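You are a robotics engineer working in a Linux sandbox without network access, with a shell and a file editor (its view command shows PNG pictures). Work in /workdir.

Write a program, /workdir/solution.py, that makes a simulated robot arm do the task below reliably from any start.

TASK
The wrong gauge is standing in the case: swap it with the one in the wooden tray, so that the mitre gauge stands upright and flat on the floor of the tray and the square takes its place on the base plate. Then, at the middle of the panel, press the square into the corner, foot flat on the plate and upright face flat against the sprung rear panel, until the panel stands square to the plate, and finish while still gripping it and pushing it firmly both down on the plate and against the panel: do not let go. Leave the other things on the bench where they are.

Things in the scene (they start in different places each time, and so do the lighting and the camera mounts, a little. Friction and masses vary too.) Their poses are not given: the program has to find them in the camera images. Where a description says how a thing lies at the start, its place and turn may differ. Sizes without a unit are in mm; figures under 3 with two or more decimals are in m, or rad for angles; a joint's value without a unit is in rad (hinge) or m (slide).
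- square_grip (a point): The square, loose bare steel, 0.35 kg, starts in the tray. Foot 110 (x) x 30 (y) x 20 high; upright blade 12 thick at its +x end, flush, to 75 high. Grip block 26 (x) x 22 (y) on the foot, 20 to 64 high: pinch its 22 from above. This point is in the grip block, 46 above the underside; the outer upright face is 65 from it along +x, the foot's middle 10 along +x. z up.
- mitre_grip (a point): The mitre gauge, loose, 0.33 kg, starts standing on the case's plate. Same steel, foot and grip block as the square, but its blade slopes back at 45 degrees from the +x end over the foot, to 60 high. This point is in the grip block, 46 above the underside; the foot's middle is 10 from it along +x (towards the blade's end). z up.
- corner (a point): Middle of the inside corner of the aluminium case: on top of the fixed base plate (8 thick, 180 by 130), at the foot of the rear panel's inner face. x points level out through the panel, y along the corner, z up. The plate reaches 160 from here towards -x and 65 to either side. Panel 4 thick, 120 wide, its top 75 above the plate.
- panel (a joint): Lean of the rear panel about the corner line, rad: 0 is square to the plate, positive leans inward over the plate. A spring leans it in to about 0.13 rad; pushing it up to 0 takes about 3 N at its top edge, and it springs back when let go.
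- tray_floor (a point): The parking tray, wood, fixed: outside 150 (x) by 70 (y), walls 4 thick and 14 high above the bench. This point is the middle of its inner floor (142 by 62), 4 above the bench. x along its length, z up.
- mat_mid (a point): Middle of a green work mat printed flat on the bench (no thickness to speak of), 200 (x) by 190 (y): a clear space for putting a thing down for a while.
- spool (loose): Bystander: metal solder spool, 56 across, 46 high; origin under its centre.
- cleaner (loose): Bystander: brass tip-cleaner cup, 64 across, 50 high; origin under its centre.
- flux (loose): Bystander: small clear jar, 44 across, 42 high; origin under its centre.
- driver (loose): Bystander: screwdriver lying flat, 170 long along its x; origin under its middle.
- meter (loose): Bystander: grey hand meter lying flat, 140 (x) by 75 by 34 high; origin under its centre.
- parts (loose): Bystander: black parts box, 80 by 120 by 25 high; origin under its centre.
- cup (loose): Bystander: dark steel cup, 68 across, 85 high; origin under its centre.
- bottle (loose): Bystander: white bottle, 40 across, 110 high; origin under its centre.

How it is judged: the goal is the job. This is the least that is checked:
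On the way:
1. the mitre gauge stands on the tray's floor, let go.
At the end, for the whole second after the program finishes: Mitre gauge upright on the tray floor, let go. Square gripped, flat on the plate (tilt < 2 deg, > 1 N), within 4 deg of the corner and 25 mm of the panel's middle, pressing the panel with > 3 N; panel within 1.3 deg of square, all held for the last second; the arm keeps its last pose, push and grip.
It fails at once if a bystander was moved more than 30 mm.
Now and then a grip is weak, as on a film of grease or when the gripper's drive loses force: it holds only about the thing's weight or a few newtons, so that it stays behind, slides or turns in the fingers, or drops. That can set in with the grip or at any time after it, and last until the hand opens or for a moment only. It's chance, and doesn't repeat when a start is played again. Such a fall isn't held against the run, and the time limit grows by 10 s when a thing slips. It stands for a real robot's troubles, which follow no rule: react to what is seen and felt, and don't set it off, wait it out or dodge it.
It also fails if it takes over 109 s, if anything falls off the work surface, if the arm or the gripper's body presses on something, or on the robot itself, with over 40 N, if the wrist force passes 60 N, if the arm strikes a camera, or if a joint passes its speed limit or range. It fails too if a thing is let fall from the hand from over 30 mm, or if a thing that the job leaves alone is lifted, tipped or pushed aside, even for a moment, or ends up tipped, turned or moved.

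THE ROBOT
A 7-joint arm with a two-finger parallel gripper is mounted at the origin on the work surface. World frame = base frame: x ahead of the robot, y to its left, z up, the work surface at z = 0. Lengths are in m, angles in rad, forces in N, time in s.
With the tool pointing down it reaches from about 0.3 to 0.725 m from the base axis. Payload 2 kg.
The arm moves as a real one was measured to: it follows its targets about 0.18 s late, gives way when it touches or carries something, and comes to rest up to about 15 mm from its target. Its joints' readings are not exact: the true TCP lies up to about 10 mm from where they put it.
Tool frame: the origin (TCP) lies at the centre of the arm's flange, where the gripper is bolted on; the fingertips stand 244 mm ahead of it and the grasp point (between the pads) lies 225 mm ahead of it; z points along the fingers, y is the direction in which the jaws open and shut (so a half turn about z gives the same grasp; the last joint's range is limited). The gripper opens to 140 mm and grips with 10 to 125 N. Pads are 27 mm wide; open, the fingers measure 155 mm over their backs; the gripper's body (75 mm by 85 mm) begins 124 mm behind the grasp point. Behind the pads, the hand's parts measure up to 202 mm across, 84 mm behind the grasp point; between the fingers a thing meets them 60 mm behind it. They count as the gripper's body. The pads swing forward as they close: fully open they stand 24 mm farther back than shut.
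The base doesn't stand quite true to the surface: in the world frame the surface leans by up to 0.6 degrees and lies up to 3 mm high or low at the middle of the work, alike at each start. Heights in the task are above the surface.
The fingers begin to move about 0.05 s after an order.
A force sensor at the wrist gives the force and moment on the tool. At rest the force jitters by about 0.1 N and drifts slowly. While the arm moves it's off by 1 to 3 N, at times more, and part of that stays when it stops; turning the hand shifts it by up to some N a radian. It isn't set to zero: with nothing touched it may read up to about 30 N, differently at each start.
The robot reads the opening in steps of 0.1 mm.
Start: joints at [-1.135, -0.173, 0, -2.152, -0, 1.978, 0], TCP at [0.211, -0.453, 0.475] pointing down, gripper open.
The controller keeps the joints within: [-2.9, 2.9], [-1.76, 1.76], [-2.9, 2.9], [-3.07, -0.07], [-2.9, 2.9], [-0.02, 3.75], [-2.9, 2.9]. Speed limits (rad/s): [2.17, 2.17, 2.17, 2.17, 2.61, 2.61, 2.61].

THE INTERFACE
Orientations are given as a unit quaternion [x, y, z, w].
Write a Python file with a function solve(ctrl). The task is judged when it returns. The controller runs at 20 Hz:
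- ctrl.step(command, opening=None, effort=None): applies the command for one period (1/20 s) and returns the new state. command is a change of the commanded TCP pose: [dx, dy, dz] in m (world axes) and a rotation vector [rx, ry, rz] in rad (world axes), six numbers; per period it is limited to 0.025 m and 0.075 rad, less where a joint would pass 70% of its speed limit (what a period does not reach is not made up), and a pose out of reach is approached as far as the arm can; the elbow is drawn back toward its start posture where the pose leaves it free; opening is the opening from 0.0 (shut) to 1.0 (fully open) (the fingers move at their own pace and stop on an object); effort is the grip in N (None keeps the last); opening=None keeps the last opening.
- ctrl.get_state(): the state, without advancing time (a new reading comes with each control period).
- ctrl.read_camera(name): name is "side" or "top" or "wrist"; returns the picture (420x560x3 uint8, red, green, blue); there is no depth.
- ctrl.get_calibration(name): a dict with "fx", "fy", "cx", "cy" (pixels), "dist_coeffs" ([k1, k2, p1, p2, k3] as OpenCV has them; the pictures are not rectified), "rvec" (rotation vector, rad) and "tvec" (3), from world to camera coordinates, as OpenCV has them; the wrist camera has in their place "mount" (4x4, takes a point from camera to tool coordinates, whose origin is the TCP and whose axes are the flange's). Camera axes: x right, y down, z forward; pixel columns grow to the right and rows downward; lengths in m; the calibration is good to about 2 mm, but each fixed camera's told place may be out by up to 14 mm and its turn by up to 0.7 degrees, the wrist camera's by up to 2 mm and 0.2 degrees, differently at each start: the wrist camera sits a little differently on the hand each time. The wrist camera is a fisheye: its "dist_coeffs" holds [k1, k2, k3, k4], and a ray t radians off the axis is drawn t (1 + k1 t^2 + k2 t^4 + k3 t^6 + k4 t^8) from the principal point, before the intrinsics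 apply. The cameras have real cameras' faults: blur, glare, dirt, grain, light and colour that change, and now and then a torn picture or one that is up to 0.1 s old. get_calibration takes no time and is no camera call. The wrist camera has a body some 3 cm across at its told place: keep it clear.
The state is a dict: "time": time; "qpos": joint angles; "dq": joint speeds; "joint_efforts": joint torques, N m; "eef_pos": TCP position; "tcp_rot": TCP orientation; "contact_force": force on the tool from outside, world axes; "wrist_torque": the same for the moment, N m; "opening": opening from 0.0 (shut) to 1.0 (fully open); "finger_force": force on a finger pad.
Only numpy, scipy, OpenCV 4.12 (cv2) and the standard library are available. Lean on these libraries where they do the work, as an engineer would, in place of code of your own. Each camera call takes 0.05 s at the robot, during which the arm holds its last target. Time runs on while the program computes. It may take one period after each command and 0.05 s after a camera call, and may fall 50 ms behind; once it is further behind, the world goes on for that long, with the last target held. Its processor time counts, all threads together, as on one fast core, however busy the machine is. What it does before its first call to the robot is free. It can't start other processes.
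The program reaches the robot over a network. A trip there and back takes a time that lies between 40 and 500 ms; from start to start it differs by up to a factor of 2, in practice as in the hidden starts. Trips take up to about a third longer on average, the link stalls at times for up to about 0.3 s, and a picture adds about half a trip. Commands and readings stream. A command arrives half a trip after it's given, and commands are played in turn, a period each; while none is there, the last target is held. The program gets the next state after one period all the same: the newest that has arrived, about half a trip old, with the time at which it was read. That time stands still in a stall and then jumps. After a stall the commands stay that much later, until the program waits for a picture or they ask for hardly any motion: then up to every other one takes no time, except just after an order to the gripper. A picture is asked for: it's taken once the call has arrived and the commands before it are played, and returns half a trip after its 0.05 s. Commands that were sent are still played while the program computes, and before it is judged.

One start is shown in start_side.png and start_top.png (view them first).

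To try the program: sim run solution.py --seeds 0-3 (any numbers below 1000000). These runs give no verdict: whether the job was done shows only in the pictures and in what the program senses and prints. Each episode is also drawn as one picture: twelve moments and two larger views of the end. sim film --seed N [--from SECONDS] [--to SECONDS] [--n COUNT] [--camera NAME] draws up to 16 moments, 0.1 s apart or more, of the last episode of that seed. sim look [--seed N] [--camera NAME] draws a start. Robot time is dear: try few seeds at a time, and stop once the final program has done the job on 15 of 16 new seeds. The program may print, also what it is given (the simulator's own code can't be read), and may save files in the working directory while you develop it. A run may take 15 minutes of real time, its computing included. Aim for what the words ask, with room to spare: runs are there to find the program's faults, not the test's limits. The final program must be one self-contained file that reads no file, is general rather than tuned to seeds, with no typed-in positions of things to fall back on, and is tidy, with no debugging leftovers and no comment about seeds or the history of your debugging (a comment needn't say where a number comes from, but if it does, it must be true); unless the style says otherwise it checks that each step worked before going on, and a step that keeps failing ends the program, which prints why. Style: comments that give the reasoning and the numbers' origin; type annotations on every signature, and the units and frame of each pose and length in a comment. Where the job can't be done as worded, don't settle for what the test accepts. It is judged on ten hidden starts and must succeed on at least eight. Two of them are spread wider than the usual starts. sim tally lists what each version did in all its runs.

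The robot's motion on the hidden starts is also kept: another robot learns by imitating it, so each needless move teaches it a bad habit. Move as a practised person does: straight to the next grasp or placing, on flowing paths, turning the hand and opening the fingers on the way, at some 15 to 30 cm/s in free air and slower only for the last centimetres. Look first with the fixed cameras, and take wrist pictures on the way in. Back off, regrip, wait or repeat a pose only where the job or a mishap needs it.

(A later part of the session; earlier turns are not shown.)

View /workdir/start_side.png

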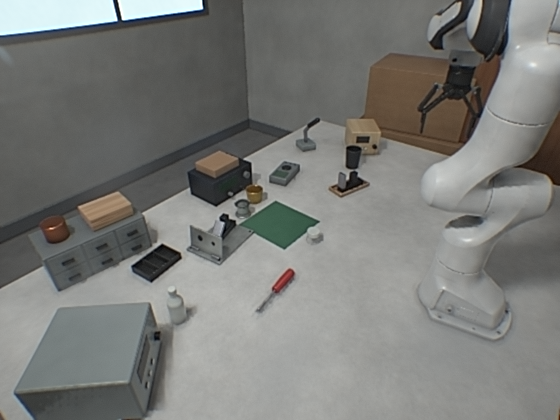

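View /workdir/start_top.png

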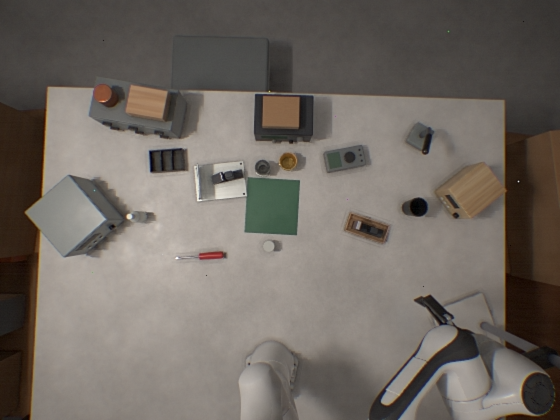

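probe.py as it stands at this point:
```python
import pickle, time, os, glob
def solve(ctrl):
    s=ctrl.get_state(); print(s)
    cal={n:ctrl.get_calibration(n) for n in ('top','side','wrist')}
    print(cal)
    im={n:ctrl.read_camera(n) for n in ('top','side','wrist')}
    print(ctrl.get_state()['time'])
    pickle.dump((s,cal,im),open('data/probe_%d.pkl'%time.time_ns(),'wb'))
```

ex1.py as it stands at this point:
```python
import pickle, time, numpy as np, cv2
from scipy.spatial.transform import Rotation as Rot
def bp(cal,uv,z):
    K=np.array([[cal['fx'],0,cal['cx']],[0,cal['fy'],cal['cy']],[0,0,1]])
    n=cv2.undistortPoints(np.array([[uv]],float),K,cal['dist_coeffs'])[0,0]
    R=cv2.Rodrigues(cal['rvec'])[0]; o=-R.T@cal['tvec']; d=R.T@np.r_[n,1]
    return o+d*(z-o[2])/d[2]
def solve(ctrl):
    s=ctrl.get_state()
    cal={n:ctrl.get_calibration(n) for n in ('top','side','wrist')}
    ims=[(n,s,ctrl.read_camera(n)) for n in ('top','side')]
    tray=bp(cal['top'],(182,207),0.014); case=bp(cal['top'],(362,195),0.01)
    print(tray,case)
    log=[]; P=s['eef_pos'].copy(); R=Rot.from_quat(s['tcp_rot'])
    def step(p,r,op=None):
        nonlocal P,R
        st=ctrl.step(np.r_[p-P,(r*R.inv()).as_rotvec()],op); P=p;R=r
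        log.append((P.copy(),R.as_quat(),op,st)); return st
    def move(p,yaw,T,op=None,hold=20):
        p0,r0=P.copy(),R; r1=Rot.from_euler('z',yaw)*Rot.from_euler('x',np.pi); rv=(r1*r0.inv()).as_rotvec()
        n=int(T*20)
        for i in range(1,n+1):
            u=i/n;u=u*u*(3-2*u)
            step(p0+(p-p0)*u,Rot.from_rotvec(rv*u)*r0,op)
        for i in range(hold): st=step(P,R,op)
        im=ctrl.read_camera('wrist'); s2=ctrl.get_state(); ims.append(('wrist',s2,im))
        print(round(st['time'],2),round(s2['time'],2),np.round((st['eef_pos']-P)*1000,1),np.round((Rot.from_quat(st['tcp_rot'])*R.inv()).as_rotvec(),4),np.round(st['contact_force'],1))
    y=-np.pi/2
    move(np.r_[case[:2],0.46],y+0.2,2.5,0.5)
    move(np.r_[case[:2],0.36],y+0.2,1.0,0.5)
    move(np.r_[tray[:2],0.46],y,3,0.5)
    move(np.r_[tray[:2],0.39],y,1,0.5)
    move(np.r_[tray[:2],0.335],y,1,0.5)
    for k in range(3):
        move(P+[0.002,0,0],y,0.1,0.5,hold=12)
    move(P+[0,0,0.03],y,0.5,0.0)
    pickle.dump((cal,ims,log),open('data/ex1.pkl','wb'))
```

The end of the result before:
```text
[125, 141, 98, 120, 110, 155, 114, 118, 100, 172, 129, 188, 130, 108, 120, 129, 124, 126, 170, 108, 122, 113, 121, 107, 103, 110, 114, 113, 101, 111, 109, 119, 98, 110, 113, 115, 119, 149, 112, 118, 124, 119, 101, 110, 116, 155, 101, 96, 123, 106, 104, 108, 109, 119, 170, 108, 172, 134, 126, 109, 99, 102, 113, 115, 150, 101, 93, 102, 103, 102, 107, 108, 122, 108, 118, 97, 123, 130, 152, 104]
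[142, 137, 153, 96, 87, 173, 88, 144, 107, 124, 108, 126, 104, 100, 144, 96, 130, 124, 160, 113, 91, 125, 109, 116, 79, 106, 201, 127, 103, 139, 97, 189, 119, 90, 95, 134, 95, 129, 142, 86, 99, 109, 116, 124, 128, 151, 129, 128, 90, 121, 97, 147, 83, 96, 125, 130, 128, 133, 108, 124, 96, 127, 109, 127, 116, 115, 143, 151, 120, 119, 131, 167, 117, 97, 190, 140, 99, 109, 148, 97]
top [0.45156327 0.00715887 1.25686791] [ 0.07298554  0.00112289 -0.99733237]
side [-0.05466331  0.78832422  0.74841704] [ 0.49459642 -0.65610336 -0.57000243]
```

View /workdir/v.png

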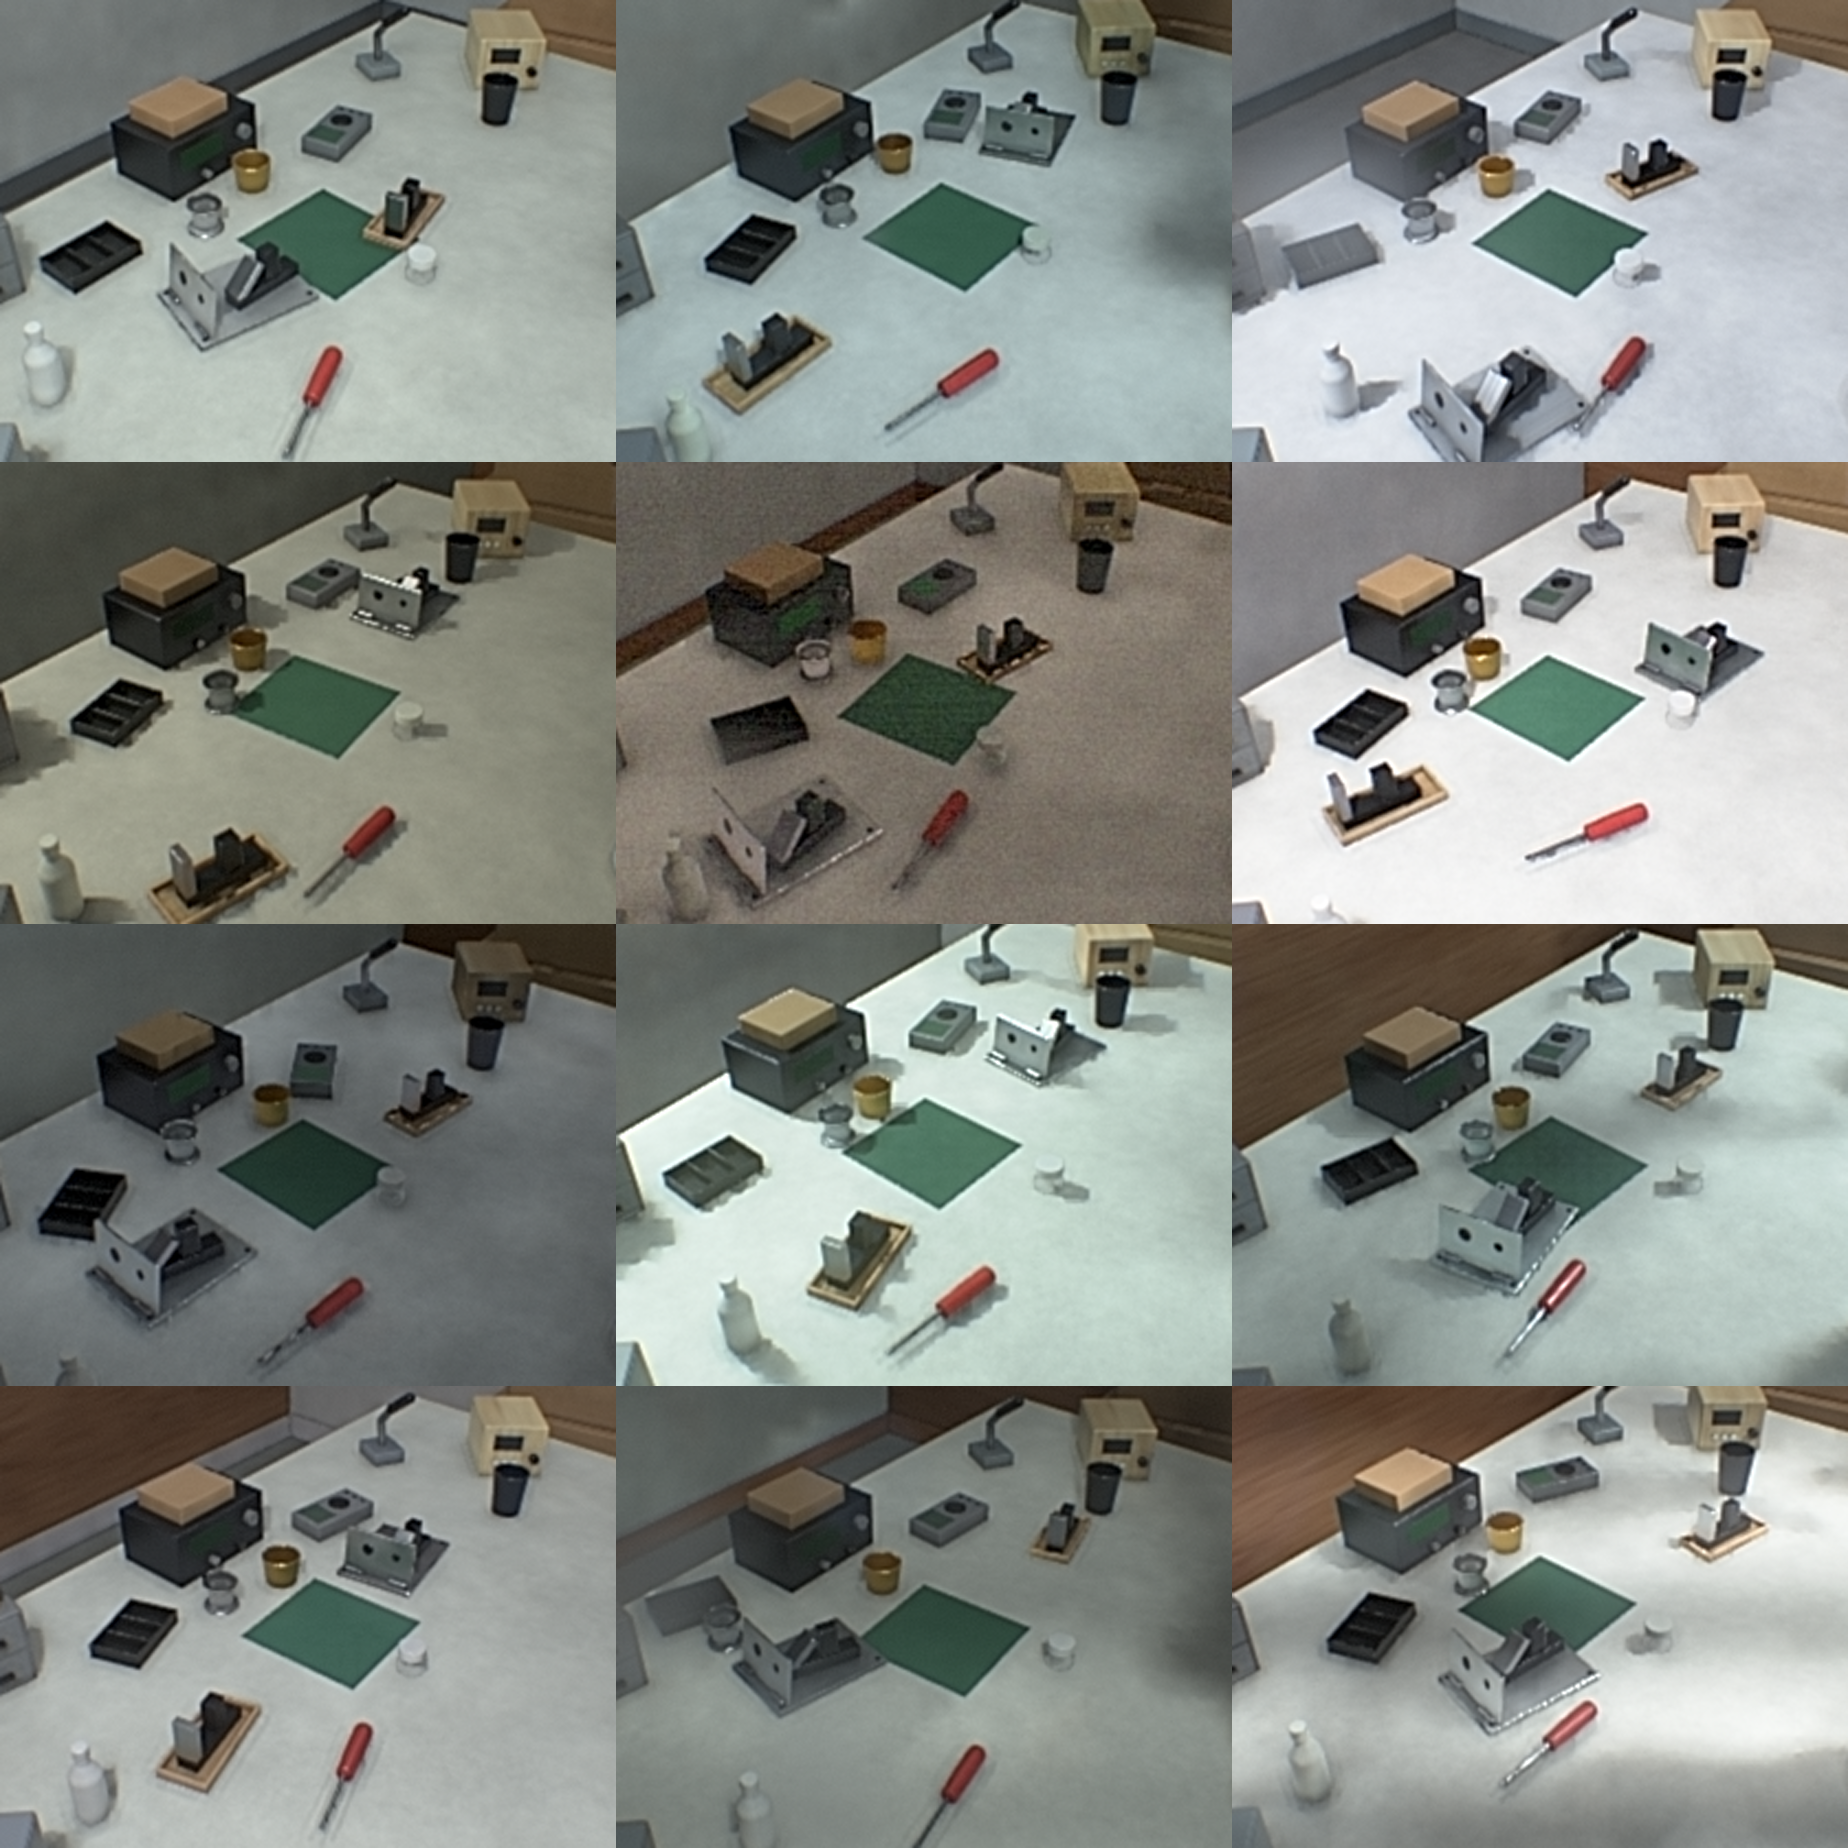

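```bash
cd /workdir; rm data/probe_*; cat > probe.py <<'E'
import pickle
def solve(ctrl):
    s=ctrl.get_state()
    cal={n:ctrl.get_calibration(n) for n in ('top','side','wrist')}
    im={n:ctrl.read_camera(n) for n in ('top','side')}
    print(ctrl.get_state()['time'])
    pickle.dump((s,cal,im),open('data/probe.pkl','wb'))
E
for s in $(seq 0 31); do sim run probe.py --seeds $s | sed -n 4p; mv data/probe.pkl data/probe_$s.pkl; done | tr '\n' ' '
cat > kin.py <<'E'
import numpy as np
DH=[(0,.333,0),(0,0,-np.pi/2),(0,.316,np.pi/2),(.0825,0,np.pi/2),(-.0825,.384,-np.pi/2),(0,0,np.pi/2),(.088,0.107,np.pi/2)]
def fk(q):
    T=np.eye(4);Z=[];O=[]
    for (a,d,al),t in zip(DH,q):
        ca,sa,c,s=np.cos(al),np.sin(al),np.cos(t),np.sin(t)
        T=T@np.array([[c,-s,0,a],[s*ca,c*ca,-sa,-d*sa],[s*sa,c*sa,ca,d*ca],[0,0,0,1]])
        Z.append(T[:3,2]);O.append(T[:3,3])
    Z=np.array(Z);O=np.array(O)
    return T,np.vstack([np.cross(Z,T[:3,3]-O).T,Z.T])
E
python - <<'E'
import pickle,numpy as np
from kin import *
from scipy.spatial.transform import Rotation as Rot
np.set_printoptions(precision=4,suppress=True,linewidth=200)
cal,ims,log=pickle.load(open('data/ex1.pkl','rb'))
s=log[100][3]; T,J=fk(s['qpos']); print(T,s['eef_pos'],Rot.from_quat(s['tcp_rot']).as_matrix())
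for P,Q,op,s in log[0:250:4]:
    T,J=fk(s['qpos']); e=np.r_[P-s['eef_pos'],(Rot.from_quat(Q)*Rot.from_quat(s['tcp_rot']).inv()).as_rotvec()]
    print('%.2f'%s['time'],P,(e[:3]*1000).round(1),e[3:],np.linalg.pinv(J)@e,s['contact_force'].round(1),round(s['opening'],3))
E
python -c "import matplotlib"
```

```text
    0.5583     0.5833     0.5167     0.725     0.4583     0.5417     0.4833     0.725     0.7083     0.6     0.6     0.7417     0.55     0.6833     0.5417     0.5833     0.475     0.55     0.4833     0.7083     0.5667     0.5417     0.7583     0.6     0.55     0.6583     0.75     0.4917     0.5167     0.6583     0.6833     0.6667 [[ 0.209  -0.9778 -0.012   0.5886]
 [-0.9779 -0.209   0.0008 -0.2958]
 [-0.0033  0.0115 -0.9999  0.3616]
 [ 0.      0.      0.      1.    ]] [ 0.5886 -0.2958  0.3616] [[ 0.209  -0.9778 -0.012 ]
 [-0.9779 -0.209   0.0008]
 [-0.0033  0.0115 -0.9999]]
0.65 [ 0.2115 -0.4531  0.476 ] [ 0.4  0.2 -0. ] [-0.     -0.     -0.0003] [0.0004 0.0001 0.0006 0.     0.0001 0.     0.0012] [  1.7 -10.5  -4.9] 1.0
0.84 [ 0.2216 -0.4488  0.4755] [10.5  4.5 -0.5] [ 0.0001  0.     -0.0066] [0.0089 0.0015 0.0131 0.0004 0.0024 0.001  0.0275] [  1.8 -10.6  -4.8] 1.0
1.05 [ 0.2431 -0.4397  0.4746] [31.2 13.2 -1.4] [ 0.0003 -0.0002 -0.0219] [0.0264 0.0047 0.039  0.0015 0.0075 0.003  0.0838] [  1.1 -11.   -4.9] 0.647
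1.25 [ 0.2739 -0.4267  0.4733] [52.1 21.5 -2.7] [ 0.0015 -0.0025 -0.0432] [0.0436 0.0133 0.0648 0.0076 0.0149 0.0052 0.1448] [  1.2 -10.9  -4.7] 0.5
1.44 [ 0.3116 -0.4107  0.4717] [67.9 26.  -4.1] [ 0.0036 -0.0067 -0.0588] [0.0556 0.0337 0.0828 0.0263 0.022  0.0066 0.1876] [  2.6 -10.3  -5.4] 0.5
1.63 [ 0.3539 -0.3928  0.4699] [80.8 27.4 -4.2] [ 0.0044 -0.0128 -0.0706] [0.064  0.0652 0.0953 0.0602 0.0267 0.0062 0.2189] [ 0.8 -9.7 -5.6] 0.5
1.85 [ 0.3984 -0.3739  0.468 ] [86.6 27.3 -4.2] [ 0.0081 -0.0158 -0.0761] [0.0666 0.097  0.0972 0.0966 0.0224 0.0003 0.2317] [  1.9 -10.1  -3. ] 0.5
2.01 [ 0.443  -0.355   0.4661] [98.9 31.7 -4.7] [ 0.01   -0.0147 -0.084 ] [ 0.0762  0.1296  0.1067  0.1335  0.0119 -0.006   0.2637] [  1.6 -10.8  -5.4] 0.5
2.24 [ 0.4853 -0.3371  0.4643] [90.2 26.9 -4.3] [ 0.0085 -0.0072 -0.0778] [ 0.0705  0.1497  0.0865  0.1619 -0.014  -0.0172  0.2419] [ 3.  -9.8 -5.5] 0.5
2.45 [ 0.523  -0.3211  0.4627] [82.3 23.  -3.8] [ 0.003   0.0065 -0.0702] [ 0.0694  0.1607  0.0671  0.183  -0.0421 -0.0328  0.2231] [  1.6 -11.5  -4.7] 0.5
2.65 [ 0.5537 -0.3081  0.4614] [71.9 18.8 -2.8] [-0.002   0.0187 -0.0614] [ 0.0683  0.1589  0.0458  0.1921 -0.0597 -0.0509  0.1955] [  2.1 -10.2  -4.2] 0.5
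2.85 [ 0.5753 -0.2989  0.4604] [57.3 13.  -1.7] [-0.0045  0.0191 -0.0516] [ 0.0606  0.1403  0.0251  0.1797 -0.0557 -0.0569  0.1521] [  2.6 -10.5  -4.8] 0.5
3.05 [ 0.5854 -0.2947  0.46  ] [39.1  6.1 -0.5] [-0.0075  0.0177 -0.0391] [ 0.0449  0.1058  0.0091  0.1432 -0.0447 -0.0518  0.1023] [  1.7 -11.4  -5.5] 0.5
3.24 [ 0.5858 -0.2945  0.46  ] [18.5 -2.   0.4] [-0.0109  0.017  -0.0263] [ 0.0227  0.0607 -0.0026  0.0877 -0.0322 -0.0385  0.0526] [ 2.  -9.9 -5.6] 0.5
3.44 [ 0.5858 -0.2945  0.46  ] [ 7.  -5.1  1.4] [-0.0131  0.0156 -0.0183] [ 0.0098  0.0303 -0.0066  0.049  -0.0243 -0.0273  0.0271] [  2.1 -10.5  -4.5] 0.5
3.64 [ 0.5858 -0.2945  0.46  ] [ 5.  -3.2  1.4] [-0.0106  0.0132 -0.0146] [ 0.0079  0.0214 -0.0051  0.0361 -0.0189 -0.0221  0.0219] [  2.1 -10.6  -5.5] 0.5
3.85 [ 0.5858 -0.2945  0.46  ] [ 5.  -2.2  0.7] [-0.0064  0.0113 -0.0123] [ 0.007   0.0205 -0.0035  0.0329 -0.014  -0.0199  0.0189] [  1.6 -10.2  -5.2] 0.5
4.05 [ 0.5858 -0.2945  0.46  ] [ 4.7 -2.4  0.7] [-0.0029  0.0094 -0.0119] [ 0.0054  0.0199 -0.0028  0.0321 -0.0095 -0.0196  0.0161] [  1.4 -10.2  -5. ] 0.5
4.61 [ 0.5858 -0.2945  0.4539] [ 4.4 -2.4 -5.1] [ 0.0041  0.0058 -0.0107] [ 0.0024  0.0211 -0.0016  0.0189 -0.0015 -0.0049  0.0112] [  1.5 -10.5  -5.3] 0.5
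4.81 [ 0.5858 -0.2945  0.4318] [  4.4  -2.4 -27.1] [ 0.0046  0.0053 -0.0104] [ 0.0018  0.0296 -0.0022 -0.0254 -0.0027  0.0479  0.0122] [  1.4 -10.4  -4.8] 0.5
4.98 [ 0.5858 -0.2945  0.4025] [  3.7  -1.8 -51.9] [ 0.0028 -0.0012 -0.0099] [ 0.0007  0.0356 -0.0027 -0.0821 -0.003   0.1172  0.0129] [  0.8 -11.1  -3.7] 0.5
5.20 [ 0.5858 -0.2945  0.3756] [ -0.3   0.2 -57.3] [-0.0006 -0.0068 -0.01  ] [-0.0002  0.0285 -0.003  -0.1077 -0.0028  0.1423  0.0129] [  1.4 -10.5  -4.1] 0.5
5.41 [ 0.5858 -0.2945  0.3607] [ -2.6   1.3 -38.8] [-0.0035 -0.0096 -0.0104] [ 0.0001  0.0175 -0.0027 -0.0777 -0.0022  0.1052  0.0124] [  1.1 -11.1  -6. ] 0.5
5.61 [ 0.5858 -0.2945  0.36  ] [ -3.1   1.5 -13.6] [-0.0051 -0.0118 -0.0106] [ 0.     -0.0015 -0.0017 -0.0412  0.0004  0.0526  0.0107] [  1.5 -10.2  -5.6] 0.5
5.80 [ 0.5858 -0.2945  0.36  ] [-2.8  1.4 -2.6] [-0.0038 -0.0121 -0.0105] [-0.0005 -0.0102 -0.0006 -0.0254  0.0031  0.0278  0.009 ] [  1.7 -10.6  -5.6] 0.5
6.01 [ 0.5858 -0.2945  0.36  ] [-2.8  1.3 -1.6] [-0.0009 -0.012  -0.0105] [-0.0014 -0.0106  0.0001 -0.0233  0.0057  0.0239  0.0074] [  1.4 -10.5  -4.8] 0.5
6.21 [ 0.5858 -0.2945  0.36  ] [-2.9  1.3 -1.5] [ 0.0014 -0.0127 -0.0106] [-0.0023 -0.0108  0.0008 -0.0233  0.0081  0.0233  0.0059] [  1.4 -10.5  -4.8] 0.5
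6.40 [ 0.5858 -0.2945  0.36  ] [-2.9  1.3 -1.4] [ 0.0033 -0.0137 -0.0105] [-0.003  -0.011   0.0015 -0.0233  0.0102  0.0232  0.0047] [  1.2 -10.4  -4.7] 0.5
6.97 [ 0.5856 -0.2897  0.3607] [-3.2  6.  -0.5] [ 0.0069 -0.0155 -0.0117] [-0.     -0.0192  0.0045 -0.0335  0.014   0.0252  0.01  ] [  1.8 -10.4  -4.6] 0.5
7.12 [ 0.5846 -0.2697  0.3638] [-4.2 26.   2.5] [ 0.0069 -0.0156 -0.0176] [ 0.0186 -0.0524  0.0123 -0.0764  0.0133  0.0343  0.0435] [  1.7 -10.4  -4.6] 0.5
7.37 [ 0.583  -0.2361  0.3689] [-7.8 54.7  7.9] [ 0.0045 -0.0151 -0.0318] [ 0.0457 -0.1062  0.0217 -0.1445  0.0108  0.0487  0.0966] [  1.1 -11.6  -4.4] 0.5
7.56 [ 0.5809 -0.1915  0.3756] [-12.7  81.   14.2] [ 0.0033 -0.0163 -0.0434] [ 0.0701 -0.1551  0.0323 -0.2017  0.0101  0.0582  0.1443] [  1.4 -11.7  -5.5] 0.5
7.76 [ 0.5784 -0.138   0.3837] [-16.5 100.9  16.9] [ 0.0044 -0.0173 -0.0522] [ 0.0898 -0.1785  0.0445 -0.225   0.0112  0.0585  0.1844] [  1.7 -12.8  -3.7] 0.5
7.97 [ 0.5755 -0.0781  0.3928] [-19.  112.4  17.7] [ 0.0044 -0.0173 -0.0586] [ 0.1023 -0.1749  0.0574 -0.2103  0.013   0.0479  0.2152] [  2.3 -10.6  -4.7] 0.5
8.17 [ 0.5725 -0.0141  0.4025] [-20.  119.9  18.6] [ 0.0046 -0.0169 -0.0641] [ 0.1117 -0.1553  0.0708 -0.1727  0.0157  0.0302  0.2415] [  2.  -11.6  -5.2] 0.5
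8.36 [0.5694 0.0517 0.4125] [-19.9 125.9  19.7] [ 0.0058 -0.0123 -0.0683] [ 0.1201 -0.1242  0.0834 -0.1202  0.0163  0.0049  0.2654] [  1.  -11.   -5.2] 0.5
8.55 [0.5663 0.1168 0.4224] [-18.9 127.9  20.5] [ 0.0069 -0.0024 -0.0707] [ 0.1251 -0.0812  0.0917 -0.055   0.0119 -0.0268  0.2818] [  1.2 -10.   -5. ] 0.5
8.77 [0.5634 0.1791 0.4318] [-15.  117.9  20.4] [ 0.006   0.004  -0.0683] [ 0.1183 -0.0233  0.0878  0.0226  0.0016 -0.0527  0.272 ] [  2.5 -10.9  -4.8] 0.5
8.96 [0.5607 0.236  0.4405] [ -7.3 113.   22.7] [ 0.0036  0.0056 -0.0653] [ 0.1161  0.0339  0.0835  0.1017 -0.0147 -0.0774  0.2682] [  1.  -10.5  -5.6] 0.5
9.17 [0.5583 0.2854 0.448 ] [  1.7 100.3  16.7] [-0.002   0.0101 -0.0574] [ 0.1058  0.0942  0.0693  0.1627 -0.0377 -0.0854  0.2437] [  1.1 -10.6  -5. ] 0.5
9.34 [0.5565 0.3248 0.4539] [ 6.  92.2 12.2] [-0.0119  0.0098 -0.0509] [ 0.1026  0.1272  0.0557  0.1945 -0.0584 -0.088   0.2257] [  0.8 -11.2  -4.8] 0.5
9.56 [0.5552 0.3519 0.458 ] [ 7.7 68.2  9. ] [-0.0182  0.005  -0.0404] [ 0.0841  0.1231  0.0304  0.1861 -0.0605 -0.0818  0.1679] [ 1.9 -9.7 -4.5] 0.5
9.77 [0.5546 0.3643 0.4599] [ 8.3 41.   6.2] [-0.0195  0.0008 -0.0312] [ 0.0574  0.0939  0.01    0.1453 -0.0483 -0.0663  0.1054] [  1.5 -10.3  -4.1] 0.5
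9.94 [0.5546 0.3648 0.46  ] [ 8.5 17.8  3.3] [-0.0206 -0.0024 -0.0232] [ 0.0305  0.0585 -0.0022  0.0923 -0.0356 -0.045   0.0563] [  1.3 -10.1  -5.3] 0.5
10.13 [0.5546 0.3648 0.46  ] [7.  5.2 1.8] [-0.0203 -0.0045 -0.017 ] [ 0.0141  0.0314 -0.0066  0.0517 -0.0263 -0.0286  0.0291] [  1.5 -10.2  -4.6] 0.5
10.35 [0.5546 0.3648 0.46  ] [4.1 4.1 1.8] [-0.0153 -0.0027 -0.0128] [ 0.0107  0.0209 -0.0044  0.0364 -0.0183 -0.0222  0.0223] [  1.5 -10.9  -4.7] 0.5
10.55 [0.5546 0.3648 0.46  ] [3.1 4.7 1.6] [-0.0103  0.0004 -0.01  ] [ 0.0093  0.0191 -0.0022  0.0331 -0.0121 -0.0205  0.0185] [  1.6 -10.7  -5. ] 0.5
10.76 [0.5546 0.3648 0.46  ] [2.9 4.3 1.6] [-0.0057  0.0036 -0.0094] [ 0.0068  0.0181 -0.0011  0.0317 -0.0059 -0.0201  0.0148] [  1.2 -10.6  -5.1] 0.5
11.34 [0.5546 0.3648 0.4557] [ 2.7  3.7 -2.3] [ 0.0037  0.0096 -0.0077] [ 0.0024  0.0178  0.001   0.0212  0.0055 -0.0095  0.008 ] [  1.3 -10.7  -5.1] 0.5
11.53 [0.5546 0.3648 0.4403] [  2.6   3.8 -17.7] [ 0.0044  0.01   -0.0073] [ 0.0017  0.0233  0.0006 -0.0104  0.0047  0.0275  0.009 ] [  1.6 -11.   -4.8] 0.5
11.73 [0.5546 0.3648 0.4198] [  2.1   3.7 -35.9] [ 0.0082  0.0083 -0.0067] [ 0.0002  0.0277  0.0004 -0.0514  0.0054  0.0764  0.0094] [  1.5 -10.9  -4.7] 0.5
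11.96 [0.5546 0.3648 0.4009] [ -0.5   2.  -41.8] [ 0.0144  0.0012 -0.0066] [-0.0019  0.0188  0.0007 -0.0815  0.0074  0.1071  0.0087] [  2.  -10.9  -3.7] 0.5
12.14 [0.5546 0.3648 0.3905] [ -2.9   0.4 -32.6] [ 0.0155 -0.0008 -0.0069] [-0.0026  0.0088  0.0014 -0.0735  0.009   0.0914  0.0074] [  1.7 -10.   -5.1] 0.5
12.36 [0.5546 0.3648 0.39  ] [ -3.8  -0.3 -11.2] [ 0.0165 -0.0029 -0.0066] [-0.0027 -0.006   0.0029 -0.0412  0.0115  0.0468  0.0045] [  1.6 -10.6  -5.3] 0.5
12.56 [0.5546 0.3648 0.39  ] [-3.6 -0.3 -1.6] [ 0.017  -0.0033 -0.0055] [-0.0029 -0.0124  0.0037 -0.0261  0.0128  0.026   0.002 ] [  1.7 -10.6  -5.2] 0.5
12.76 [0.5546 0.3648 0.39  ] [-3.6 -0.4 -1. ] [ 0.0165 -0.0024 -0.0036] [-0.0032 -0.0127  0.004  -0.0249  0.0129  0.0235 -0.0002] [  1.2 -10.4  -4.4] 0.5
12.93 [0.5546 0.3648 0.39  ] [-3.6 -0.6 -0.9] [ 0.0166 -0.0022 -0.0021] [-0.0035 -0.013   0.0041 -0.0249  0.0129  0.0231 -0.0019] [  1.4 -10.4  -4.7] 0.5
13.13 [0.5546 0.3648 0.39  ] [-3.6 -0.6 -0.8] [ 0.0168 -0.0022 -0.0004] [-0.0038 -0.0133  0.0044 -0.0249  0.013   0.023  -0.0037] [  1.4 -10.7  -4.5] 0.5
13.69 [0.5546 0.3648 0.3867] [-3.5 -0.8 -3.8] [ 0.0175 -0.0018  0.0027] [-0.0044 -0.0111  0.0047 -0.0297  0.0132  0.03   -0.0072] [  1.5 -10.5  -4.7] 0.5
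13.89 [0.5546 0.3648 0.3745] [ -3.6  -0.8 -16. ] [ 0.0175 -0.0017  0.003 ] [-0.0043 -0.0014  0.0042 -0.0468  0.012   0.0567 -0.0063] [  1.5 -10.6  -4.9] 0.5
14.08 [0.5546 0.3648 0.3584] [ -3.3  -0.6 -30.2] [ 0.0167 -0.0004  0.0039] [-0.0041  0.0118  0.0038 -0.0637  0.0104  0.0852 -0.006 ] [  1.8 -10.6  -4.1] 0.5
14.29 [0.5546 0.3648 0.3436] [ -2.6  -0.4 -34.5] [ 0.0165 -0.0002  0.0041] [-0.0041  0.0205  0.0036 -0.0621  0.0097  0.092  -0.0062] [  1.3 -10.2  -3.9] 0.5
14.51 [0.5546 0.3648 0.3354] [ -2.7  -0.5 -24.3] [ 0.0169 -0.0013  0.004 ] [-0.0042  0.0139  0.0042 -0.0462  0.0102  0.0706 -0.0071] [  1.4 -10.   -5.4] 0.5
Traceback (most recent call last):
  File "<string>", line 1, in <module>
    import matplotlib
ModuleNotFoundError: No module named 'matplotlib'
```

```bash
cd /workdir; cat > ex2.py <<'E'
import pickle, time, numpy as np, cv2
from scipy.spatial.transform import Rotation as Rot
from collections import deque
def bp(cal,uv,z):
    K=np.array([[cal['fx'],0,cal['cx']],[0,cal['fy'],cal['cy']],[0,0,1]])
    n=cv2.undistortPoints(np.array([[uv]],float),K,cal['dist_coeffs'])[0,0]
    R=cv2.Rodrigues(cal['rvec'])[0]; o=-R.T@cal['tvec']; d=R.T@np.r_[n,1]
    return o+d*(z-o[2])/d[2]
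def solve(ctrl):
    s=ctrl.get_state()
    cal={n:ctrl.get_calibration(n) for n in ('top','side','wrist')}
    ims=[(n,s,ctrl.read_camera(n)) for n in ('top','side')]
    tray=bp(cal['top'],(120+1767/2-640,110+(1385-1140)/2),0.014); case=bp(cal['top'],(120+(1432-1280)/2,110+(1325-1140)/2),0.01)
    print(tray,case)
    log=[]; P=s['eef_pos'].copy(); R=Rot.from_quat(s['tcp_rot'])
    def step(p,r,op=None):
        nonlocal P,R
        st=ctrl.step(np.r_[p-P,(r*R.inv()).as_rotvec()],op); P=p;R=r
        log.append((P.copy(),R.as_quat(),op,st)); return st
    def move(p,yaw,T,op=None,hold=12,cams=('wrist','side','top')):
        p0,r0=P.copy(),R; r1=Rot.from_euler('z',yaw)*Rot.from_euler('x',np.pi); rv=(r1*r0.inv()).as_rotvec()
        n=int(T*20)
        for i in range(1,n+1):
            u=i/n;u=u*u*(3-2*u)
            step(p0+(p-p0)*u,Rot.from_rotvec(rv*u)*r0,op)
        for i in range(hold): st=step(P,R,op)
        for c in cams:
            im=ctrl.read_camera(c); s2=ctrl.get_state(); ims.append((c,s2,im))
    y=-np.pi/2
    move(np.r_[tray[:2],0.345],y,2.2,0.5)
    move(np.r_[0.53,0,0.345],y,1.4,0.5)
    move(np.r_[case[:2],0.36],y,1.4,0.5)
    move(np.r_[case[:2],0.36],0,1.6,1.0,cams=('wrist',))
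    move(np.r_[0.27,0.45,0.66],-0.8,2,0.5,cams=('side',))
    move(np.r_[0.27,0.45,0.66],-0.8,0.1,22/140,cams=('side',))
    move(np.r_[0.27,0.45,0.66],0.75,1.6,22/140,cams=('side',))
    move(np.r_[0.27,0.45,0.66],0.75,0.1,0.5,cams=('side',))
    move(np.r_[0.27,0.45,0.66],0.0,1.0,0.5,cams=('side',))
    pickle.dump((cal,ims,log),open('data/ex2.pkl','wb'))
E
sim run ex2.py --seeds 23; python - <<'E'
import pickle,cv2,numpy as np
cal,ims,log=pickle.load(open('/workdir/data/ex2.pkl','rb'))
w=[i[2][...,::-1] for i in ims[2:]]
w=w[:10]+w[10:15]
cv2.imwrite('/workdir/v.png',np.vstack([np.hstack(w[i:i+3]) for i in range(0,15,3)]))
E
```

View /workdir/v.png

```text
seed 23: ran (24.88 s)
  peaks (forces smoothed over 0.04 s; joint_speed as a share of its limit): {'wrist_N': 1.62, 'joint_speed': 0.54}
  printed:
    [ 0.44632432 -0.32563283  0.014     ] [0.55085384 0.29304766 0.01      ]
seed 23 drawn, picture: /workdir/pics/film_36_23.png
1 run
```

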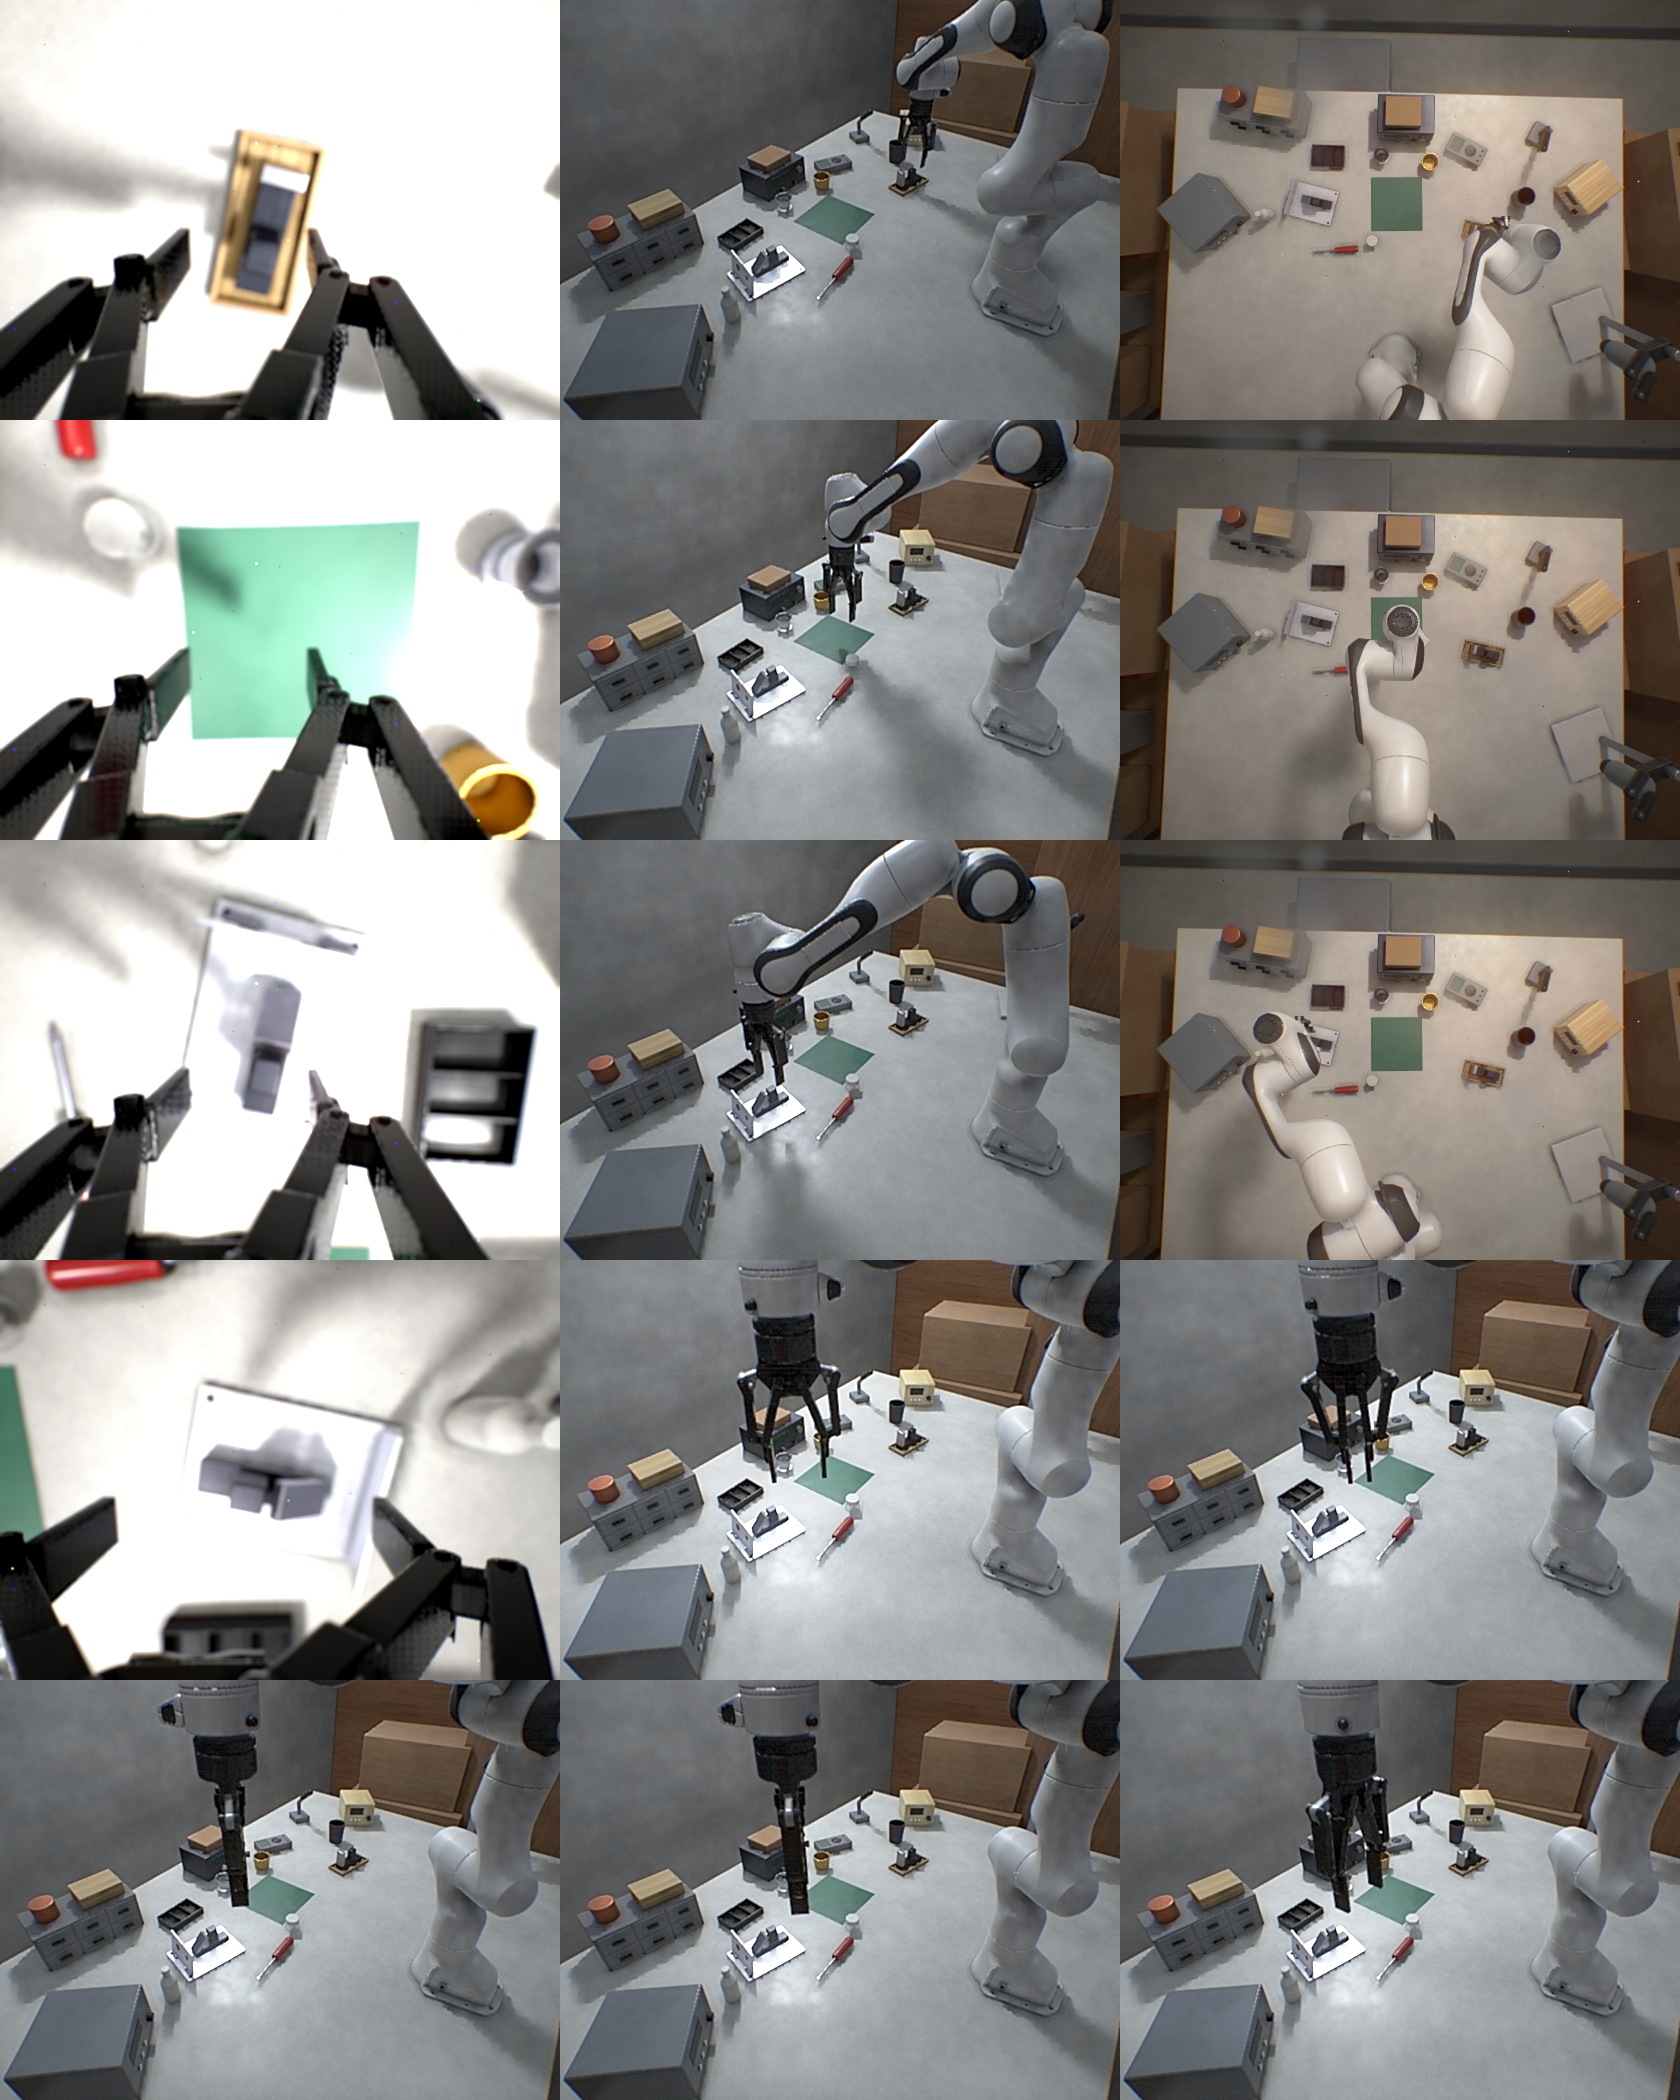

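```bash
cd /workdir; python - <<'E'
import pickle,cv2,numpy as np
from scipy.spatial.transform import Rotation as Rot
cal,ims,log=pickle.load(open('/workdir/data/ex2.pkl','rb'))
c=cal['side'];K=np.array([[c['fx'],0,c['cx']],[0,c['fy'],c['cy']],[0,0,1]])
out=[]
for k,ax in ((12,1),(13,1),(15,0)):
    n,s,im=ims[k]; R=Rot.from_quat(s['tcp_rot']).as_matrix(); print(s['opening'])
    u,v=np.meshgrid(np.arange(-100,100,1/3),np.arange(-20,260,1/3))
    P=s['eef_pos']+(u[...,None]*R[:,ax]+v[...,None]*R[:,2])/1000
    uv=cv2.projectPoints(P.reshape(-1,3),c['rvec'],c['tvec'],K,c['dist_coeffs'])[0].reshape(*u.shape,2).astype(np.float32)
    o=cv2.remap(im[...,::-1],uv,None,cv2.INTER_CUBIC); o=(255*(o/255.)**.6).astype(np.uint8)
    for x in range(0,600,60):
        for y in range(0,840,60): cv2.circle(o,(x,y),1,(0,0,255),-1)
    for y in range(0,840,60): cv2.putText(o,str(y//3-20),(0,y),0,.4,(0,255,255))
    for x in range(0,600,60): cv2.putText(o,str(x//3-100),(x,835),0,.4,(0,255,255))
    out.append(o)
a=np.hstack(out)
z=[ims[0][2][160:250,150:240],ims[1][2][225:315,160:250],ims[11][2][110:320,180:390]]
z=np.hstack([cv2.resize(i[...,::-1],(600,600),interpolation=cv2.INTER_CUBIC) for i in z])
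cv2.imwrite('v.png',np.vstack([a,z]))
E
```

View /workdir/v.png

```text
0.5
0.15714285714285714
0.5
```

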